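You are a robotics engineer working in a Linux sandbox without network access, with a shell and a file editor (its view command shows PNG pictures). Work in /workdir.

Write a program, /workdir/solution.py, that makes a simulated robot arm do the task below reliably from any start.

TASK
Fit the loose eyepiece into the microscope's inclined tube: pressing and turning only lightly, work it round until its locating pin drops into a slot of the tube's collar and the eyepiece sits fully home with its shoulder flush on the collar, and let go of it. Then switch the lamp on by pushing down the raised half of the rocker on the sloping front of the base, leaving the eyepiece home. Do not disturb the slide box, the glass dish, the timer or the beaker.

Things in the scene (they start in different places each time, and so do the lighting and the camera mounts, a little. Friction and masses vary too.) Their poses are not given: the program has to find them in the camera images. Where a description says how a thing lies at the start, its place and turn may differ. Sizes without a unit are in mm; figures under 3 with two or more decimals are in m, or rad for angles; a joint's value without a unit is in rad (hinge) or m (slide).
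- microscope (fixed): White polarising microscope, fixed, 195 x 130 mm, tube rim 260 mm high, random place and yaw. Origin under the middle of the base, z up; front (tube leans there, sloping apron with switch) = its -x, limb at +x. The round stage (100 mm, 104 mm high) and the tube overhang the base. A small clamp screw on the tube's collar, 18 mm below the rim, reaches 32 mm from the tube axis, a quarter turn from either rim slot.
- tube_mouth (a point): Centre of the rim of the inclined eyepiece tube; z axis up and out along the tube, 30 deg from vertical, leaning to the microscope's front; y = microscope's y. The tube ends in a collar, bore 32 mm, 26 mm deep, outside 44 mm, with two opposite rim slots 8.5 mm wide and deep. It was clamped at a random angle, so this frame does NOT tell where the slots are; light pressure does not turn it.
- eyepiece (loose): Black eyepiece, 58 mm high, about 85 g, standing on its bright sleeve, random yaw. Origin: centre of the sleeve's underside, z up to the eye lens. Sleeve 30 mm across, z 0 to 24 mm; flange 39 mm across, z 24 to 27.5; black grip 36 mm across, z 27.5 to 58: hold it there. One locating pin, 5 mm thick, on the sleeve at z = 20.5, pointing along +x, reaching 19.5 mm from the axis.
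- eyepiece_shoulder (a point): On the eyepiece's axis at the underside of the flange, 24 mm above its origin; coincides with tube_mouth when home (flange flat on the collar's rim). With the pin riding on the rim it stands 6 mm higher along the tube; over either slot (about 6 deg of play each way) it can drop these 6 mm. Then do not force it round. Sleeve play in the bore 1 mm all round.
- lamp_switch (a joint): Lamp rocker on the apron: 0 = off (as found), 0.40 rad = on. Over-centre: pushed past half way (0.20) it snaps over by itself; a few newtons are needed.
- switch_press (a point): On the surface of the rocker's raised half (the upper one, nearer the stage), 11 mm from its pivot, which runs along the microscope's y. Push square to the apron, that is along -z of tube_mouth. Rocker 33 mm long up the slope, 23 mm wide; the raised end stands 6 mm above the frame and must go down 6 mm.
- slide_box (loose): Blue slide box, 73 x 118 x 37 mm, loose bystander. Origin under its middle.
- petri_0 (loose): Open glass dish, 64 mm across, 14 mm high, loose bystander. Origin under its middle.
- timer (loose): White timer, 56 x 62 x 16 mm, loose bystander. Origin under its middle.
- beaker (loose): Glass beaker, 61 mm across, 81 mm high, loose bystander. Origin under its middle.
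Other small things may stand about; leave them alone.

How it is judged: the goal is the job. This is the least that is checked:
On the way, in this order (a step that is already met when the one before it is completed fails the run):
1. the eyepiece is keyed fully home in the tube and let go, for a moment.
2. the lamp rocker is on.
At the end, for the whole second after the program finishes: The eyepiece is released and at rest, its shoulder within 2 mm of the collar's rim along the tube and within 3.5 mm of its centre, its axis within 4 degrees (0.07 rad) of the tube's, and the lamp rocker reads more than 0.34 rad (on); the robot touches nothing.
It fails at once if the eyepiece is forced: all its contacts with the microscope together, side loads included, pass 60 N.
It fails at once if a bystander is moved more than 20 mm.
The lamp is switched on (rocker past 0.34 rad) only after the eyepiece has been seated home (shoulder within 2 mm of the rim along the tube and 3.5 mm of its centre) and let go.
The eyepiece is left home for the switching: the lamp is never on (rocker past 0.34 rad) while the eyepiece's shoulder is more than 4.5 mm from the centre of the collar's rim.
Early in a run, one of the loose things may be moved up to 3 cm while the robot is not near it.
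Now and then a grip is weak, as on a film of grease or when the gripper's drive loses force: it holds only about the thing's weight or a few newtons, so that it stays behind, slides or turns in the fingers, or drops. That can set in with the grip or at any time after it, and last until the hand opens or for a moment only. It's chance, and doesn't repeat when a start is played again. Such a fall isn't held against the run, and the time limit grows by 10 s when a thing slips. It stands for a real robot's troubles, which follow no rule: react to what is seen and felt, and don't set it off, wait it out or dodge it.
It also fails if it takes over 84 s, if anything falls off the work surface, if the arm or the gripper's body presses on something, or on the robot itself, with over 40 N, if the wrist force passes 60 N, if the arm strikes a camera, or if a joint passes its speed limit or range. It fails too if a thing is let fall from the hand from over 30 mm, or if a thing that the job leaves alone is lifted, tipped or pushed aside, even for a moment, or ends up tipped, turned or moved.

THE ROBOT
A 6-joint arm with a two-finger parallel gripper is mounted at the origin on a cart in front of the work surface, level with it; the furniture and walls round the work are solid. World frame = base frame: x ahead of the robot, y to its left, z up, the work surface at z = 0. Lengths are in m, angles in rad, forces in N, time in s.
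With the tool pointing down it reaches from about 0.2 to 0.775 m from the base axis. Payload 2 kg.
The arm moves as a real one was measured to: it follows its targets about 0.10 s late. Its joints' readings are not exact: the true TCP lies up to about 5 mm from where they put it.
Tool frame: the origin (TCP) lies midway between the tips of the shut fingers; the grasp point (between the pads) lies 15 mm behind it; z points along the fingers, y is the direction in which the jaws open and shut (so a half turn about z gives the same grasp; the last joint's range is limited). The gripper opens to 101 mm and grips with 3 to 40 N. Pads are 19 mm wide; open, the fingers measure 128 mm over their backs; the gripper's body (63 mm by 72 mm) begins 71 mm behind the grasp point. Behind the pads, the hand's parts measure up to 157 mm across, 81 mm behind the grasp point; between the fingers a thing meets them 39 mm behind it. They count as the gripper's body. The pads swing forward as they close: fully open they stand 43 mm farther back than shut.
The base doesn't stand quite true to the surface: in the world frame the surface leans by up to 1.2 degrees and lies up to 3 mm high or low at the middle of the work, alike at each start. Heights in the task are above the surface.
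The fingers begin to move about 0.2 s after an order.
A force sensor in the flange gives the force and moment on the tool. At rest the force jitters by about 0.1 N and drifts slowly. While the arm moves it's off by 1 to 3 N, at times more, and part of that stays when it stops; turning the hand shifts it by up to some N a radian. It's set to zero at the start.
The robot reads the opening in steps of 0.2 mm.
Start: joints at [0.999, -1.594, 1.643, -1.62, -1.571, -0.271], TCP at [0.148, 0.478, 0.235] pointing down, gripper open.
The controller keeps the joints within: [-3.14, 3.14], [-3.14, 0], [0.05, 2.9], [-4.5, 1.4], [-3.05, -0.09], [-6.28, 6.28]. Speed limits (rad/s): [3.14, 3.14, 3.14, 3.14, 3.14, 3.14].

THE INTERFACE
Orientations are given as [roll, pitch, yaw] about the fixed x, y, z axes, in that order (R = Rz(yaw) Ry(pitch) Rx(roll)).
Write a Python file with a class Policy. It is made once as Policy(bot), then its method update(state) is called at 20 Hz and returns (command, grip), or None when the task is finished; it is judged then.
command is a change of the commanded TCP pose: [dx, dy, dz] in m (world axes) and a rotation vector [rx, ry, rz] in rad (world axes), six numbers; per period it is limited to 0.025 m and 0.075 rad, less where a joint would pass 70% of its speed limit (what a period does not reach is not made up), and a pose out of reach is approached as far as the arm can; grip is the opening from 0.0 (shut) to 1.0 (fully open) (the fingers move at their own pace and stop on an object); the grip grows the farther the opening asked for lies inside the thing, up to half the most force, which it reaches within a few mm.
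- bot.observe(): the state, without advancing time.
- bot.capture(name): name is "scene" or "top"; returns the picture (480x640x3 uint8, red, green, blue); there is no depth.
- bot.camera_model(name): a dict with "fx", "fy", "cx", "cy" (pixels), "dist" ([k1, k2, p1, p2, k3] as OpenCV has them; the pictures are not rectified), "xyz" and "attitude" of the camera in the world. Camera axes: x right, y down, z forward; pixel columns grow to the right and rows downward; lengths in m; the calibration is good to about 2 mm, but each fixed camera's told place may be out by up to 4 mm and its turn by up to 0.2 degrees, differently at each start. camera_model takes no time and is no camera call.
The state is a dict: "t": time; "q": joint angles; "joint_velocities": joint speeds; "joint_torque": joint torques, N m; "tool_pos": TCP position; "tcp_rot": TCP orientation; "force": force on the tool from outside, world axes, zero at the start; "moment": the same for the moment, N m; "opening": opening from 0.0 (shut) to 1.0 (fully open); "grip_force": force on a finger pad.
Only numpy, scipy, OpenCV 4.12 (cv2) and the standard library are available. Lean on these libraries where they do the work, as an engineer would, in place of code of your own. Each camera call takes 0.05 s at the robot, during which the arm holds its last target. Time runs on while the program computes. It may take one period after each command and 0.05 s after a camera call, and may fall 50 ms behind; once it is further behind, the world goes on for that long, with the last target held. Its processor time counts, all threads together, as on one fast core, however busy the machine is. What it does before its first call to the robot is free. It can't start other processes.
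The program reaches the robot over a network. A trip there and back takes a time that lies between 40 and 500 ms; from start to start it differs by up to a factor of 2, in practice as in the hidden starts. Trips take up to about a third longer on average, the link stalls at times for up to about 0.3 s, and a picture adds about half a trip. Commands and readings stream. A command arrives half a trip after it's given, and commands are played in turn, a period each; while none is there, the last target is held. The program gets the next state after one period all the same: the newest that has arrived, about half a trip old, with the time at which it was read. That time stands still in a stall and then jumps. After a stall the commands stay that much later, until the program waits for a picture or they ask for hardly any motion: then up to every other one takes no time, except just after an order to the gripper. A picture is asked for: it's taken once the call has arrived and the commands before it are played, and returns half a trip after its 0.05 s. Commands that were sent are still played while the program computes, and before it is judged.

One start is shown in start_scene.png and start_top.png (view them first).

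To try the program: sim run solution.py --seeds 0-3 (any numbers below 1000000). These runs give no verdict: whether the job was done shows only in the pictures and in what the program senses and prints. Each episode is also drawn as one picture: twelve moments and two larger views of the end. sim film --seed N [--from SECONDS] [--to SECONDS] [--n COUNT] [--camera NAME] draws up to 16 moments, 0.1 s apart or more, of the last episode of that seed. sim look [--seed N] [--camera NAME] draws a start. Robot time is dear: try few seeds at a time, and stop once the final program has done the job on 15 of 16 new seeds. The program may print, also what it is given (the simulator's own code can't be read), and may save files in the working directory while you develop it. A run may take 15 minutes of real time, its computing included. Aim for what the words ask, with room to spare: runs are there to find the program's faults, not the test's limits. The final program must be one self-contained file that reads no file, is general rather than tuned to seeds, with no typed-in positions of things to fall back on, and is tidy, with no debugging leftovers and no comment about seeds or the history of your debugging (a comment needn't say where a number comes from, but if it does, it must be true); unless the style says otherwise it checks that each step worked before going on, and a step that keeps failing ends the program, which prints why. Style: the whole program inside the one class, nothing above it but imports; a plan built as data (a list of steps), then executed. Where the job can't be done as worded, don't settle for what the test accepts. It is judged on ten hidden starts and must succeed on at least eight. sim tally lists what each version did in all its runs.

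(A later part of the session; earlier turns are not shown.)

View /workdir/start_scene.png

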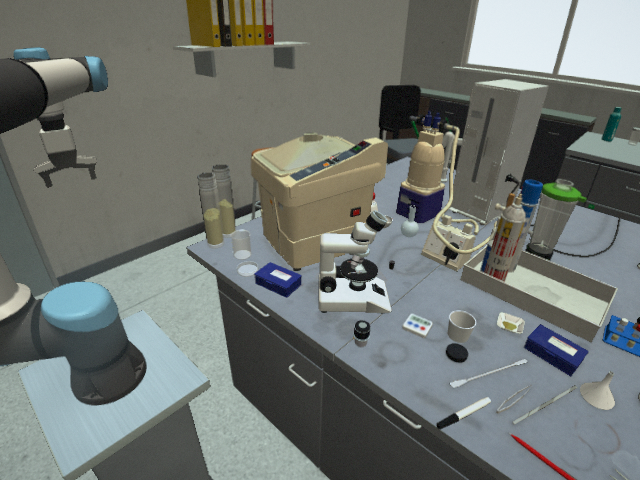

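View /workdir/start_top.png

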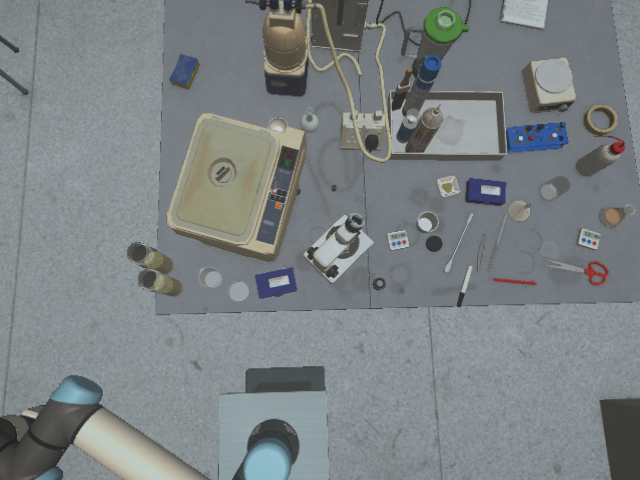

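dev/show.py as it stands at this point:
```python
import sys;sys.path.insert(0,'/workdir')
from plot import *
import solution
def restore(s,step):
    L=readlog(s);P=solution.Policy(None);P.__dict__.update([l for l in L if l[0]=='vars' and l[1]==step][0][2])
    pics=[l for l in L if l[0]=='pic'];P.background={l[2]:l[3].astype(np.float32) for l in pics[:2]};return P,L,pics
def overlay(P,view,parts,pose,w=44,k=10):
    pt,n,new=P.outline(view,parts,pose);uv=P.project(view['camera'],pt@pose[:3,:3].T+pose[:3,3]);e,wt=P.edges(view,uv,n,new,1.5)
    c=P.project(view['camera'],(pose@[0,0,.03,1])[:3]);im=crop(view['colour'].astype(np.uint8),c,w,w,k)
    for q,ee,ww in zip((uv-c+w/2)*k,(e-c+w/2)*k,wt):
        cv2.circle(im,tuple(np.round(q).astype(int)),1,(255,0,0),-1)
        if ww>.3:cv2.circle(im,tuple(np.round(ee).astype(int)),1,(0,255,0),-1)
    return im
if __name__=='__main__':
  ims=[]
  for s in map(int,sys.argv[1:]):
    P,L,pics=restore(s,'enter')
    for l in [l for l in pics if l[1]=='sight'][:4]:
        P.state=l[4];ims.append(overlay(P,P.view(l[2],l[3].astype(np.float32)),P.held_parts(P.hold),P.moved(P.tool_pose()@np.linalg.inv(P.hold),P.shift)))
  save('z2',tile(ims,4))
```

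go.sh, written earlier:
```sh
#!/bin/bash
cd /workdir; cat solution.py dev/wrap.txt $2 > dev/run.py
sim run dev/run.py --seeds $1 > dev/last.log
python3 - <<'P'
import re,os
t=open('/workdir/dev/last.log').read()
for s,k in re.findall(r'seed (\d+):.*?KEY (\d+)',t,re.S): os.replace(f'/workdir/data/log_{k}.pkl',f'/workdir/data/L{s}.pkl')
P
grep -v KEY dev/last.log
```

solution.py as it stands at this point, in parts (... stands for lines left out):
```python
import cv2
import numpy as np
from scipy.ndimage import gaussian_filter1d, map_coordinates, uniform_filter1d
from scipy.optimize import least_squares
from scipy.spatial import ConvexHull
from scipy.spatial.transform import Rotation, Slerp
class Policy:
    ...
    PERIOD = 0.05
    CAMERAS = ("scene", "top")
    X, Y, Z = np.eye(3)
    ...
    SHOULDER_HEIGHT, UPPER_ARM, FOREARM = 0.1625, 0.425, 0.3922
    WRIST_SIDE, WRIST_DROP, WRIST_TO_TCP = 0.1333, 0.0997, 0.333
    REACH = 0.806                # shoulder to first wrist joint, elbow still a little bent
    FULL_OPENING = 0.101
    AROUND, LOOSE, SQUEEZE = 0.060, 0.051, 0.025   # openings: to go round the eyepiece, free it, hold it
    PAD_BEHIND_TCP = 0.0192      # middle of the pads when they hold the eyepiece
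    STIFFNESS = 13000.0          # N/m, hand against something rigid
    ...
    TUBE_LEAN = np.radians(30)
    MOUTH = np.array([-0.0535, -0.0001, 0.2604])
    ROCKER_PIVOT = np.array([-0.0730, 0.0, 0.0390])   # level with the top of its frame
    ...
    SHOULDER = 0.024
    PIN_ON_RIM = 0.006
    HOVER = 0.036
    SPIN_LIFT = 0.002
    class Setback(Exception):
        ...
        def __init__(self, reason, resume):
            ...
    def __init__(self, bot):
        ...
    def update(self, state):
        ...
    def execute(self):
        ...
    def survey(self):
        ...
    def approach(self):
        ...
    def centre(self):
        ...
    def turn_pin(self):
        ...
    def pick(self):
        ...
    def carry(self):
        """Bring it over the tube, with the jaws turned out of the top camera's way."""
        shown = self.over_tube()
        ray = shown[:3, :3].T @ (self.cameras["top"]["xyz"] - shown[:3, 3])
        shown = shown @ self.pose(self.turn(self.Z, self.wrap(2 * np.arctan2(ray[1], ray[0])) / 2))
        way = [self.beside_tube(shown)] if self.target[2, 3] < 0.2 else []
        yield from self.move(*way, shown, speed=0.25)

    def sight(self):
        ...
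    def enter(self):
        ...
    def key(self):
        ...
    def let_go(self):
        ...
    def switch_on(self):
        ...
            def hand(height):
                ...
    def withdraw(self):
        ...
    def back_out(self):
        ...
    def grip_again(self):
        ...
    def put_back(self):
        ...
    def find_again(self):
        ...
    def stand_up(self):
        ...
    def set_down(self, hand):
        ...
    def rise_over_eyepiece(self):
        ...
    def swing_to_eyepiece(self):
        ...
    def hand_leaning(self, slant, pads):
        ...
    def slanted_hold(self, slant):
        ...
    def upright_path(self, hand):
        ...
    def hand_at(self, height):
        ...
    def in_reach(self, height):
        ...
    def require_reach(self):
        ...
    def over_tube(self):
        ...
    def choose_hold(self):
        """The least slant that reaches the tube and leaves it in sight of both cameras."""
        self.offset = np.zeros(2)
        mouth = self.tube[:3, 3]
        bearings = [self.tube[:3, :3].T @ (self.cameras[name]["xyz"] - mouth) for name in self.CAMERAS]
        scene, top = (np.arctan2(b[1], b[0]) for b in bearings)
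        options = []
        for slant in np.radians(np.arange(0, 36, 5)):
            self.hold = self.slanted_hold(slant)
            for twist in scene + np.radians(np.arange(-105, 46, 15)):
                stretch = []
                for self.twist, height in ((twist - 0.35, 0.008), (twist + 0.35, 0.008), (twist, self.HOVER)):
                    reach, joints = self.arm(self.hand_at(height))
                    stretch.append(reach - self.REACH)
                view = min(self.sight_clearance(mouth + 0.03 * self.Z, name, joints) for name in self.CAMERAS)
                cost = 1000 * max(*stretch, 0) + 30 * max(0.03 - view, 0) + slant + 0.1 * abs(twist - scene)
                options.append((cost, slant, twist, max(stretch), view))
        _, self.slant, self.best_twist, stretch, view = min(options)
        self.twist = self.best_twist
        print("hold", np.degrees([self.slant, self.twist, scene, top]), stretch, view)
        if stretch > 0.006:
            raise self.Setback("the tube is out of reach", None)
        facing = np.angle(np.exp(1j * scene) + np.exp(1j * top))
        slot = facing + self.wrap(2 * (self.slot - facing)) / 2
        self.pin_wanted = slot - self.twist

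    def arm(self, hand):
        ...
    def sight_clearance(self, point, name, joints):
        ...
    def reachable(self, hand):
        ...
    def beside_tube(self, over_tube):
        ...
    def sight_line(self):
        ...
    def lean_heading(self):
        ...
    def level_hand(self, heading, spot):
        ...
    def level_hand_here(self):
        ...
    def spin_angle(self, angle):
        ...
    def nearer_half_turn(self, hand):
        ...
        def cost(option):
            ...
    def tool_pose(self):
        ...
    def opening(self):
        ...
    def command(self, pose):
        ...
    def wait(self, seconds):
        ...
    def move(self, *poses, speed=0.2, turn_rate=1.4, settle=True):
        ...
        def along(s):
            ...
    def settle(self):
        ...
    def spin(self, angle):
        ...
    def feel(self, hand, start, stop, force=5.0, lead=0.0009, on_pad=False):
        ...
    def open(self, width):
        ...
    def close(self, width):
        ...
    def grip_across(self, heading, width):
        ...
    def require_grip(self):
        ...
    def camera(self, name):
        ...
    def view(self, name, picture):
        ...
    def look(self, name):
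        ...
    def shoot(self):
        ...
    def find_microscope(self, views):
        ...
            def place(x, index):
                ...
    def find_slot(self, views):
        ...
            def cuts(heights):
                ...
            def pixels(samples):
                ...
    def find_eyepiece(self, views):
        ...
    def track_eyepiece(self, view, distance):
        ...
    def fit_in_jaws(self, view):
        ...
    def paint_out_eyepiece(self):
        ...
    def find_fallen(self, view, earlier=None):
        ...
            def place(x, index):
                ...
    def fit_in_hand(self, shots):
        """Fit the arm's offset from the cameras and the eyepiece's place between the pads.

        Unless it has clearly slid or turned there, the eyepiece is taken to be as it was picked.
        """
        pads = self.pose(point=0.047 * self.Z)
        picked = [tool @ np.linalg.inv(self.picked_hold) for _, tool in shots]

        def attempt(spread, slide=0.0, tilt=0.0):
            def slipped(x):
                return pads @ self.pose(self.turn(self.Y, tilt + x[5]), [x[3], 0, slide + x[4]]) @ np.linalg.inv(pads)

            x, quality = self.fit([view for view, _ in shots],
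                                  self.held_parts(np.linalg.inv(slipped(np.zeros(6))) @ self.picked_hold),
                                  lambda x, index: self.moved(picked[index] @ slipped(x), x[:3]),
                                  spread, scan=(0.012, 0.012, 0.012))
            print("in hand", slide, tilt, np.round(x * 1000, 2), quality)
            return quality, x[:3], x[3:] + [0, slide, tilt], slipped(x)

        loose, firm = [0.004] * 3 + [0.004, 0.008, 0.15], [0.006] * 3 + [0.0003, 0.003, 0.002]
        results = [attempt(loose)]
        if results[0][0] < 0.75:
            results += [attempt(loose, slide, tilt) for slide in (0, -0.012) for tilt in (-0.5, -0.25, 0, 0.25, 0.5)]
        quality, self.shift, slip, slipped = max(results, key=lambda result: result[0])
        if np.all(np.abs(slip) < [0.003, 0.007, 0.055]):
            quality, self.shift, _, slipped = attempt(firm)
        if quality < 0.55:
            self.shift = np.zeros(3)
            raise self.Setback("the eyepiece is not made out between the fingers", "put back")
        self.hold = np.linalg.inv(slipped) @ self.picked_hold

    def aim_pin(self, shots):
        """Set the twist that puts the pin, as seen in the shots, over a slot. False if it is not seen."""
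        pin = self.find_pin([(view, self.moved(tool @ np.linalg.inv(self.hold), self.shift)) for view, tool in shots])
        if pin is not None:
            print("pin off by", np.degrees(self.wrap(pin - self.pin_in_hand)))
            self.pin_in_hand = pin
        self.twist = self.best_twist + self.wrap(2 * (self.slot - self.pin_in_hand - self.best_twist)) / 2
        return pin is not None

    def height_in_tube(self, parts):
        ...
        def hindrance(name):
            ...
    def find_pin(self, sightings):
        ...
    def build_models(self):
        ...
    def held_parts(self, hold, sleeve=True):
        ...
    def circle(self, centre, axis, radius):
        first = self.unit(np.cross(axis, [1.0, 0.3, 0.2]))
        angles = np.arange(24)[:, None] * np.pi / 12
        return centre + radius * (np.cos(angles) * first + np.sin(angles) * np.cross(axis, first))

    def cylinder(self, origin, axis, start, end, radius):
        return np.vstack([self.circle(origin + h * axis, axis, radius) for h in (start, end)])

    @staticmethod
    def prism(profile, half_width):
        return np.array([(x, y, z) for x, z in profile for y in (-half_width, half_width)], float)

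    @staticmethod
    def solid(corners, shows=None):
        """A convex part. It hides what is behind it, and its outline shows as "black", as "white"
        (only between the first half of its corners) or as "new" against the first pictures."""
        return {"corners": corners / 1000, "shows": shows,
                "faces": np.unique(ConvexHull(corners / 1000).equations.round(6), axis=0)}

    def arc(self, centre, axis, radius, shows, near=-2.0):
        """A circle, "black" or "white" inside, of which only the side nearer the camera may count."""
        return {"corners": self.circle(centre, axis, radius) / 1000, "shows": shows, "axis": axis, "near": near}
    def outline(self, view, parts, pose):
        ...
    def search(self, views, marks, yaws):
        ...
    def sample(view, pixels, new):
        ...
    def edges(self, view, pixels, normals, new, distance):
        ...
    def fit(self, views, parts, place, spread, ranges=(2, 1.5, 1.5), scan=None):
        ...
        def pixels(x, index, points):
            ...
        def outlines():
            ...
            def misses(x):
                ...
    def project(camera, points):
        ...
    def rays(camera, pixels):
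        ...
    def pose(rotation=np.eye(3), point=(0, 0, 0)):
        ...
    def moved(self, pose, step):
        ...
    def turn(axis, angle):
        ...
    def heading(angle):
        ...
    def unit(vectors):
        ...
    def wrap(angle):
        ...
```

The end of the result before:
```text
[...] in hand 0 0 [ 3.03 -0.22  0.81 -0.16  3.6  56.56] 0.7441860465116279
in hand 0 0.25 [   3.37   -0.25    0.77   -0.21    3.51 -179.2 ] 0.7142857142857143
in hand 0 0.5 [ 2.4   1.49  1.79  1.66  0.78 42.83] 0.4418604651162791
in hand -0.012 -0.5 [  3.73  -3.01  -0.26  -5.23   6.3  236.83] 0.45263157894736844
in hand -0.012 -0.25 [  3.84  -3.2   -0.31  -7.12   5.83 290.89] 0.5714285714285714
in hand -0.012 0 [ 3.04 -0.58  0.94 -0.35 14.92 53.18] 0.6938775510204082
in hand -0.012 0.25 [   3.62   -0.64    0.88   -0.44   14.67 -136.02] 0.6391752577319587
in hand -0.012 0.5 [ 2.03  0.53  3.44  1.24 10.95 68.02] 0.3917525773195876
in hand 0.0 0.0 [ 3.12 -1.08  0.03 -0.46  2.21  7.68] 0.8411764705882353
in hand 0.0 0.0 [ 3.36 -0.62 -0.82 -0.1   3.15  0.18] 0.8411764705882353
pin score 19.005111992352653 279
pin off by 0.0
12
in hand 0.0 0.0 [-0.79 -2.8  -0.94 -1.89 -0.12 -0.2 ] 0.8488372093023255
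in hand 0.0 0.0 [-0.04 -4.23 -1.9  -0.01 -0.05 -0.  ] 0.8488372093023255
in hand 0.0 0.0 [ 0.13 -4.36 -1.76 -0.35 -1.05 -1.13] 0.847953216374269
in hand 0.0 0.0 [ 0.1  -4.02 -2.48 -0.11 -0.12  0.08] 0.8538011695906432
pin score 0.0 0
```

```bash
cd /workdir; grep -A75 'seed 12:' dev/last.log | grep -E 'pin|jaws'; cd dev; python3 - <<'E'
from show import *
ims=[]
for s in (5,12):
    P,L,pics=restore(s,'enter');print(np.degrees([P.slot,P.twist,P.pin_in_hand]))
    sel=[l for l in pics if l[1] in('approach','turn pin','sight','key','let go','withdraw')]
    for l in sel[-10:]:
        c=l[5][:3,3]*[1,1,0]+[0,0,.03] if l[1] in('approach','turn pin') else l[5][:3,3] if l[1]!='withdraw' else P.tube[:3,3]
        ims.append(crop(l[3],P.project(P.cameras[l[2]],c),40,40,9));cv2.putText(ims[-1],'%d %s %.1f'%(s,l[1],l[4]['t']),(5,20),0,.6,(255,0,0))
save('z2',tile(ims,5))
E
```

View /workdir/pics/z2.png

```text
    pin score 49.62070846557617 233
    pin score 32.88362121582031 270
    pin score 0.0 0
    survey@0.0 approach@4.7 centre@6.2 turn pin@10.3 pick@13.7 carry@16.4 find again@19.2 stand up@22.0 approach@43.9 centre@45.4 turn pin@49.7 pick@53.7 carry@56.0 sight@58.1 enter@60.0 key@65.0 let go@68.2 switch on@69.2 withdraw@78.4 withdraw@79.6
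[100.5         88.34529546  12.15470454]
[ 153.           91.47847509 -118.47847509]
```

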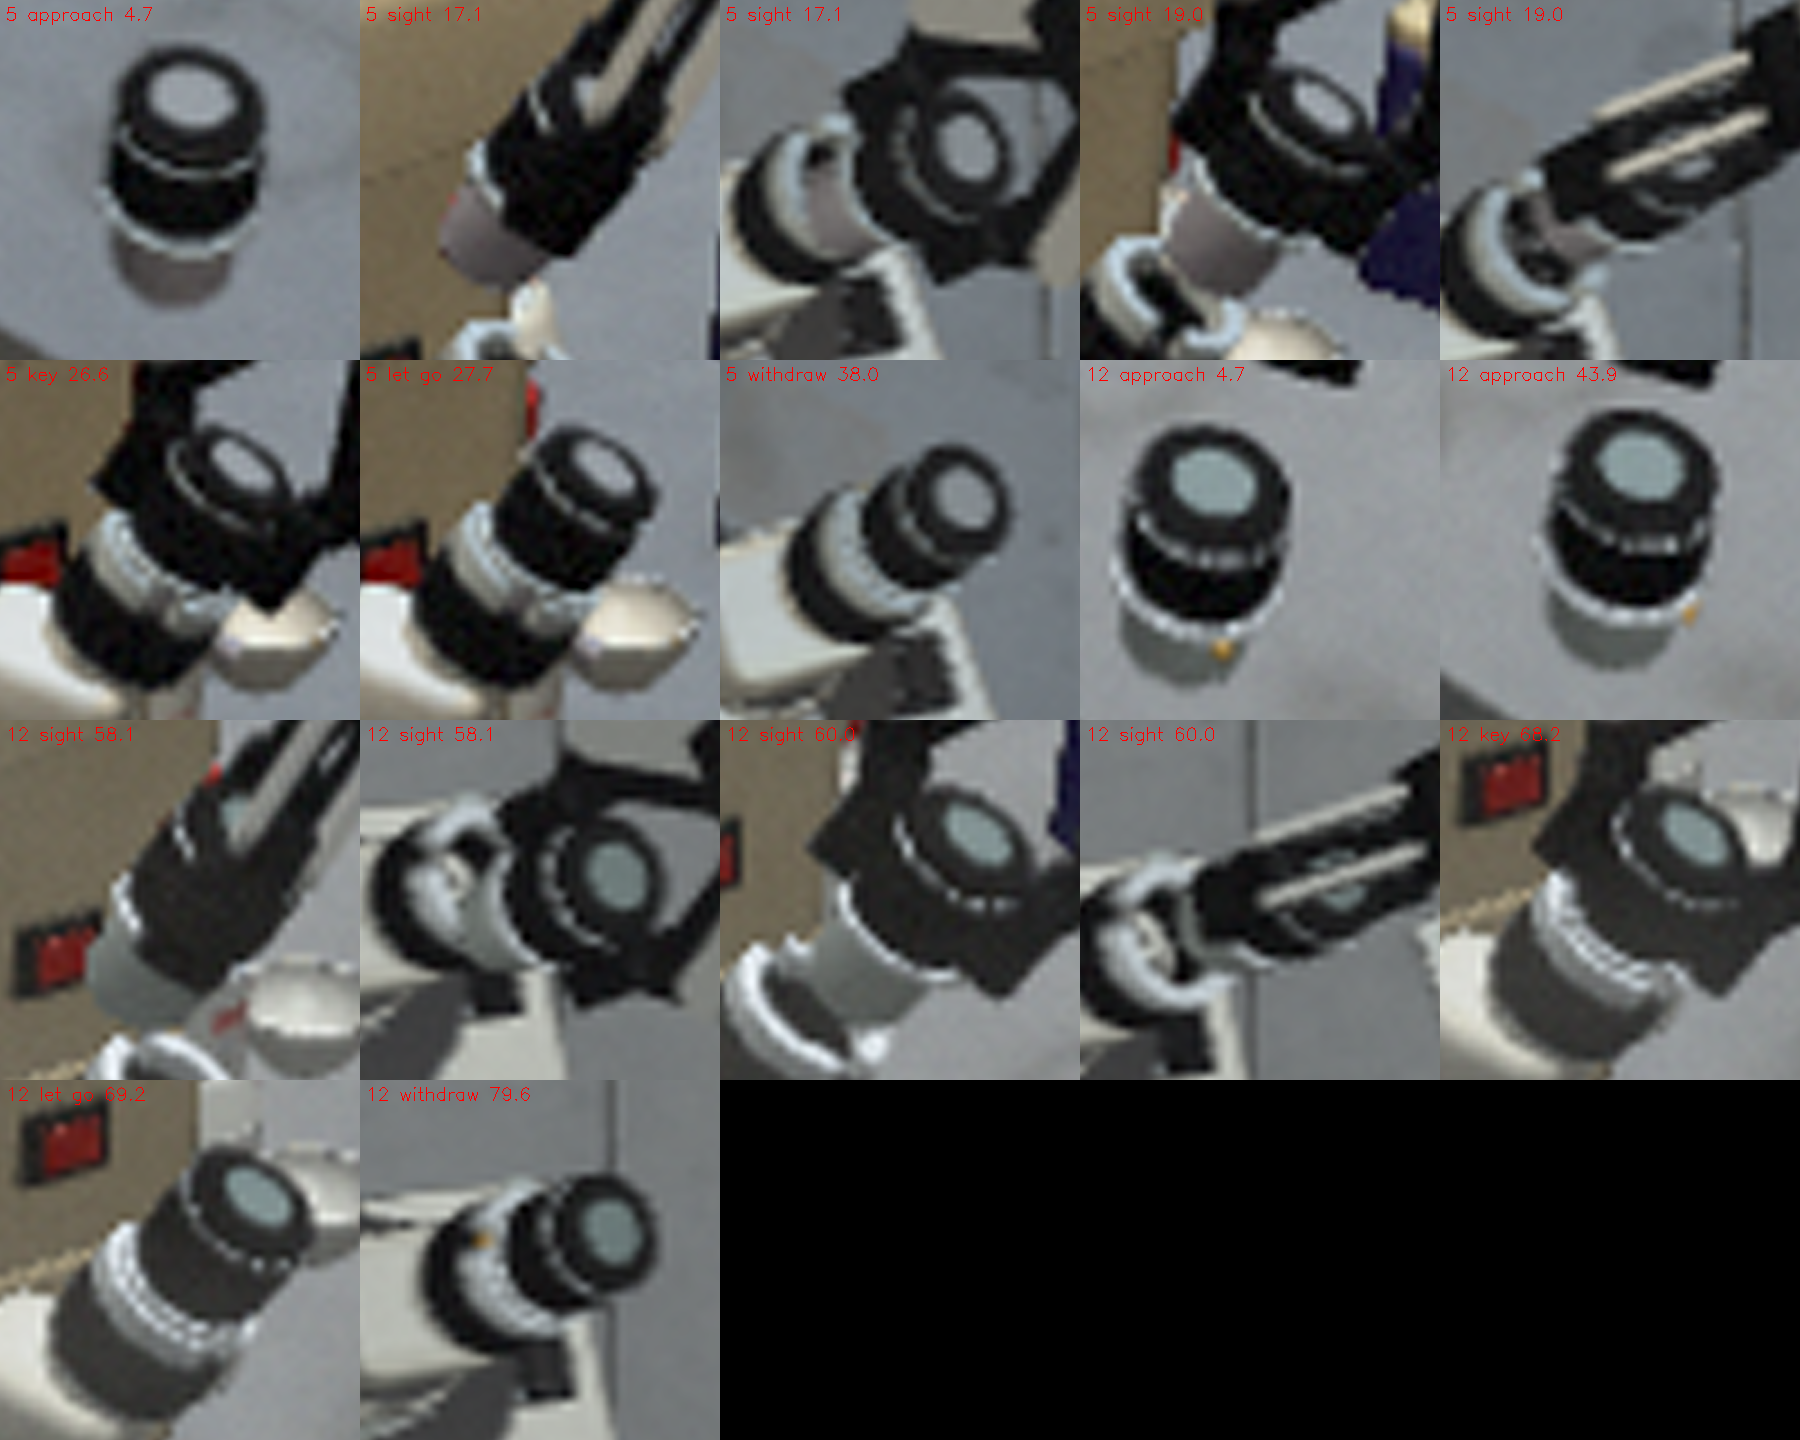

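```bash
cd /workdir; python3 - <<'E'
t=open('solution.py').read()
def sub(a,b):
    global t
    assert a in t,a
    t=t.replace(a,b)
sub('''        bearings = [self.tube[:3, :3].T @ (self.cameras[name]["xyz"] - mouth) for name in self.CAMERAS]
        scene, top = (np.arctan2(b[1], b[0]) for b in bearings)
''','''        ray = self.tube[:3, :3].T @ (self.cameras["scene"]["xyz"] - mouth)
        scene = np.arctan2(ray[1], ray[0])
''')
sub("self.twist, scene, top]","self.twist, scene]")
sub('''        facing = np.angle(np.exp(1j * scene) + np.exp(1j * top))
        slot = facing + self.wrap(2 * (self.slot - facing)) / 2
        self.pin_wanted = slot - self.twist
''','''        # Of the two slots, take the one that leaves the pin on the side the cameras see.
        self.pin_wanted = self.half_wrap(self.slot - self.twist - 0.45) + 0.45
''')
sub("self.wrap(2 * np.arctan2(ray[1], ray[0])) / 2","self.half_wrap(np.arctan2(ray[1], ray[0]))")
sub("self.wrap(2 * (self.slot - self.pin_in_hand - self.best_twist)) / 2","self.half_wrap(self.slot - self.pin_in_hand - self.best_twist)")
t+='''
    @staticmethod
    def half_wrap(angle):
        return (angle + np.pi / 2) % np.pi - np.pi / 2
'''
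sub("results[0][0] < 0.75","results[0][0] < 0.7")
open('solution.py','w').write(t)
E
cat > dev/inj1.txt <<'E'
    def sight(s):
        yield from super().sight()
        a=s.cameras['top']['xyz'][0]*1e4
        s.shift=s.shift+s.tube[:3,:3]@(s.heading(a)*.0019); s.twist+=np.radians(15)*np.sign(np.sin(3*a))
E
cat > dev/inj2.txt <<'E'
    def pick(s):
        real=s.slanted_hold; a=np.sign(np.sin(s.cameras['top']['xyz'][0]*1e4))
        if not hasattr(s,'did'):
            s.did=1; s.slanted_hold=lambda b:s.moved(real(b+a*.25),[.002,0,.008])
        yield from super().pick()
        s.slanted_hold=real; flip=s.hold[1,1]<0
        s.hold=s.picked_hold=real(s.slant)@(s.pose(s.turn(s.Z,np.pi)) if flip else np.eye(4)); print('INJ',a)
E
F='^    (microscope|eyepiece|track|jaws|in tube|hold)'; dev/go.sh 13-14 dev/inj1.txt | grep -v -E "$F"; dev/go.sh 15-16 dev/inj2.txt | grep -v -E "$F"
```

```text
seed 13: ran (51.64 s, 0.55 s of it while the program computed)
  peaks (forces smoothed over 0.04 s; joint_speed as a share of its limit): {'wrist_N': 14.76, 'joint_speed': 0.52}
  printed:
    pin score 2.2470335069755177e-06 101
    pin score 37.0932502746582 173
    in hand 0.0 0.0 [ 1.04 -1.25 -0.26 -1.71  2.15 17.69] 0.8023255813953488
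    in hand 0.0 0.0 [ 2.08 -3.6  -0.16 -0.01  0.34  0.22] 0.7931034482758621
    in hand 0.0 0.0 [ 1.79 -2.7  -0.77 -0.46  1.22 12.64] 0.834319526627219
    in hand 0.0 0.0 [ 1.89 -2.51 -1.28 -0.26  1.77  0.42] 0.8352941176470589
    pin score 79.09023364081297 13
    pin off by -3.379176352343697
    enter [0. 0.] 0.020923242991234558 False
    key 0.0 0.005646144313092237 True 0.0057525160946179914
    key 0.15707963267948966 0.005758718770070352 True 0.00613160133874961
    key -0.15707963267948966 0.000492710962614886 True 0.0006019070734478238
    switch 0.0047347068411248685 -0.0016736076545671179 9.89578687230832e-05
    50.0 s: eyepiece home, lamp on
    survey@0.0 approach@4.4 centre@6.1 turn pin@10.6 pick@15.9 carry@18.7 sight@21.1 enter@24.3 key@29.4 let go@37.7 switch on@38.9 withdraw@48.6 withdraw@50.0
seed 14: ran (45.21 s, 0.49 s of it while the program computed)
  peaks (forces smoothed over 0.04 s; joint_speed as a share of its limit): {'wrist_N': 13.18, 'joint_speed': 0.52}
  printed:
    pin score 0.0 0
    pin score 21.35262680053711 155
    in hand 0.0 0.0 [ 2.59  0.45 -0.01 -0.55  0.2  -2.35] 0.8023255813953488
    in hand 0.0 0.0 [ 2.88  0.05 -0.18 -0.    0.07 -0.02] 0.813953488372093
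    in hand 0.0 0.0 [ 2.22  0.93  0.04 -1.12  0.38 -7.83] 0.7777777777777778
    in hand 0.0 0.0 [ 2.27  1.59 -1.89 -0.05  2.39 -0.07] 0.78125
    pin score 138.22796440124512 350
    pin off by -3.9476016867044152
    enter [0. 0.] 0.02076766383635844 False
    key 0.0 0.005291069128067811 True 0.004966775532252802
    key 0.15707963267948966 -0.0004067886852591157 True -0.0007131327242595668
    switch 0.0041563621267926365 -0.0021342172968410763 -0.0003486345472309719
    43.6 s: eyepiece home, lamp on
    survey@0.0 approach@4.2 centre@5.8 turn pin@9.9 pick@14.8 carry@17.7 sight@19.9 enter@22.5 key@26.9 let go@32.7 switch on@33.7 withdraw@42.4 withdraw@43.6
seed 13 drawn, picture: /workdir/pics/film_34_13.png
seed 14 drawn, picture: /workdir/pics/film_34_14.png
2 run
seed 15: ran (68.24 s, 0.64 s of it while the program computed)
  peaks (forces smoothed over 0.04 s; joint_speed as a share of its limit): {'wrist_N': 16.48, 'joint_speed': 0.49}
  printed:
    pin score 6.651703834533691 280
    INJ -1.0
    in hand 0.0 0.0 [ -0.5   -3.3   -2.65  -4.89  -2.79 246.27] 0.9428571428571428
    16.6 s, sight: the eyepiece has turned too far in the fingers
    pin score 0.0 0
    pin score 5.581905364990234 122
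    pin score 41.85271072387695 206
    INJ -1.0
    in hand 0.0 0.0 [-0.35 -3.47 -1.08 -2.78  0.03  6.46] 0.8409090909090909
    in hand 0.0 0.0 [ 0.89 -5.67 -2.45 -0.01 -0.07  0.05] 0.8409090909090909
    in hand 0.0 0.0 [ 1.02 -6.21 -2.16  0.09 -1.19  3.22] 0.7976190476190477
    in hand 0.0 0.0 [ 0.97 -5.65 -3.14  0.01 -0.13  0.05] 0.7976190476190477
    pin score 17.114722186476968 86
    pin off by -7.192193845636114
    enter [0. 0.] 0.020810721285145457 False
    key 0.0 0.00013070174250173687 True -0.000411281827193917
    switch 0.0060112346541889876 -0.0003152974527535376 0.0012791436372397518
    66.7 s: eyepiece home, lamp on
    survey@0.0 approach@4.4 centre@5.9 turn pin@10.4 pick@11.9 carry@14.3 put back@16.6 find again@21.5 approach@23.9 centre@25.6 turn pin@29.8 pick@40.8 carry@44.1 sight@46.4 enter@49.3 key@53.2 let go@56.1 switch on@57.1 withdraw@65.5 withdraw@66.7
seed 16: ran (51.51 s, 0.6 s of it while the program computed)
  peaks (forces smoothed over 0.04 s; joint_speed as a share of its limit): {'wrist_N': 15.35, 'joint_speed': 0.56}
  printed:
    pin score 2.347191095352173 293
    pin score 0.0 0
    pin score 24.55571174621582 211
    INJ 1.0
    in hand 0.0 0.0 [   1.93   -0.29   -2.31   -2.8   -10.8  -251.99] 0.8735632183908046
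    in hand 0.0 0.0 [   2.12   -0.64   -4.8    -0.79   -8.35 -249.79] 0.8571428571428571
    pin score 105.9562873840332 317
    pin off by 4.938647940263225
    enter [0. 0.] 0.020969166690672555 False
    key 0.0 -0.0005766275315757851 True -0.00014342759946996
    switch 0.004310791159412636 -0.002000680709588282 -0.0003636565501392925
    49.9 s: eyepiece home, lamp on
    survey@0.0 approach@4.2 centre@5.9 turn pin@10.4 pick@21.2 carry@24.1 sight@26.3 enter@29.0 key@33.6 let go@37.6 switch on@38.8 withdraw@48.6 withdraw@49.9
seed 15 drawn, picture: /workdir/pics/film_36_15.png
seed 16 drawn, picture: /workdir/pics/film_36_16.png
2 run
```

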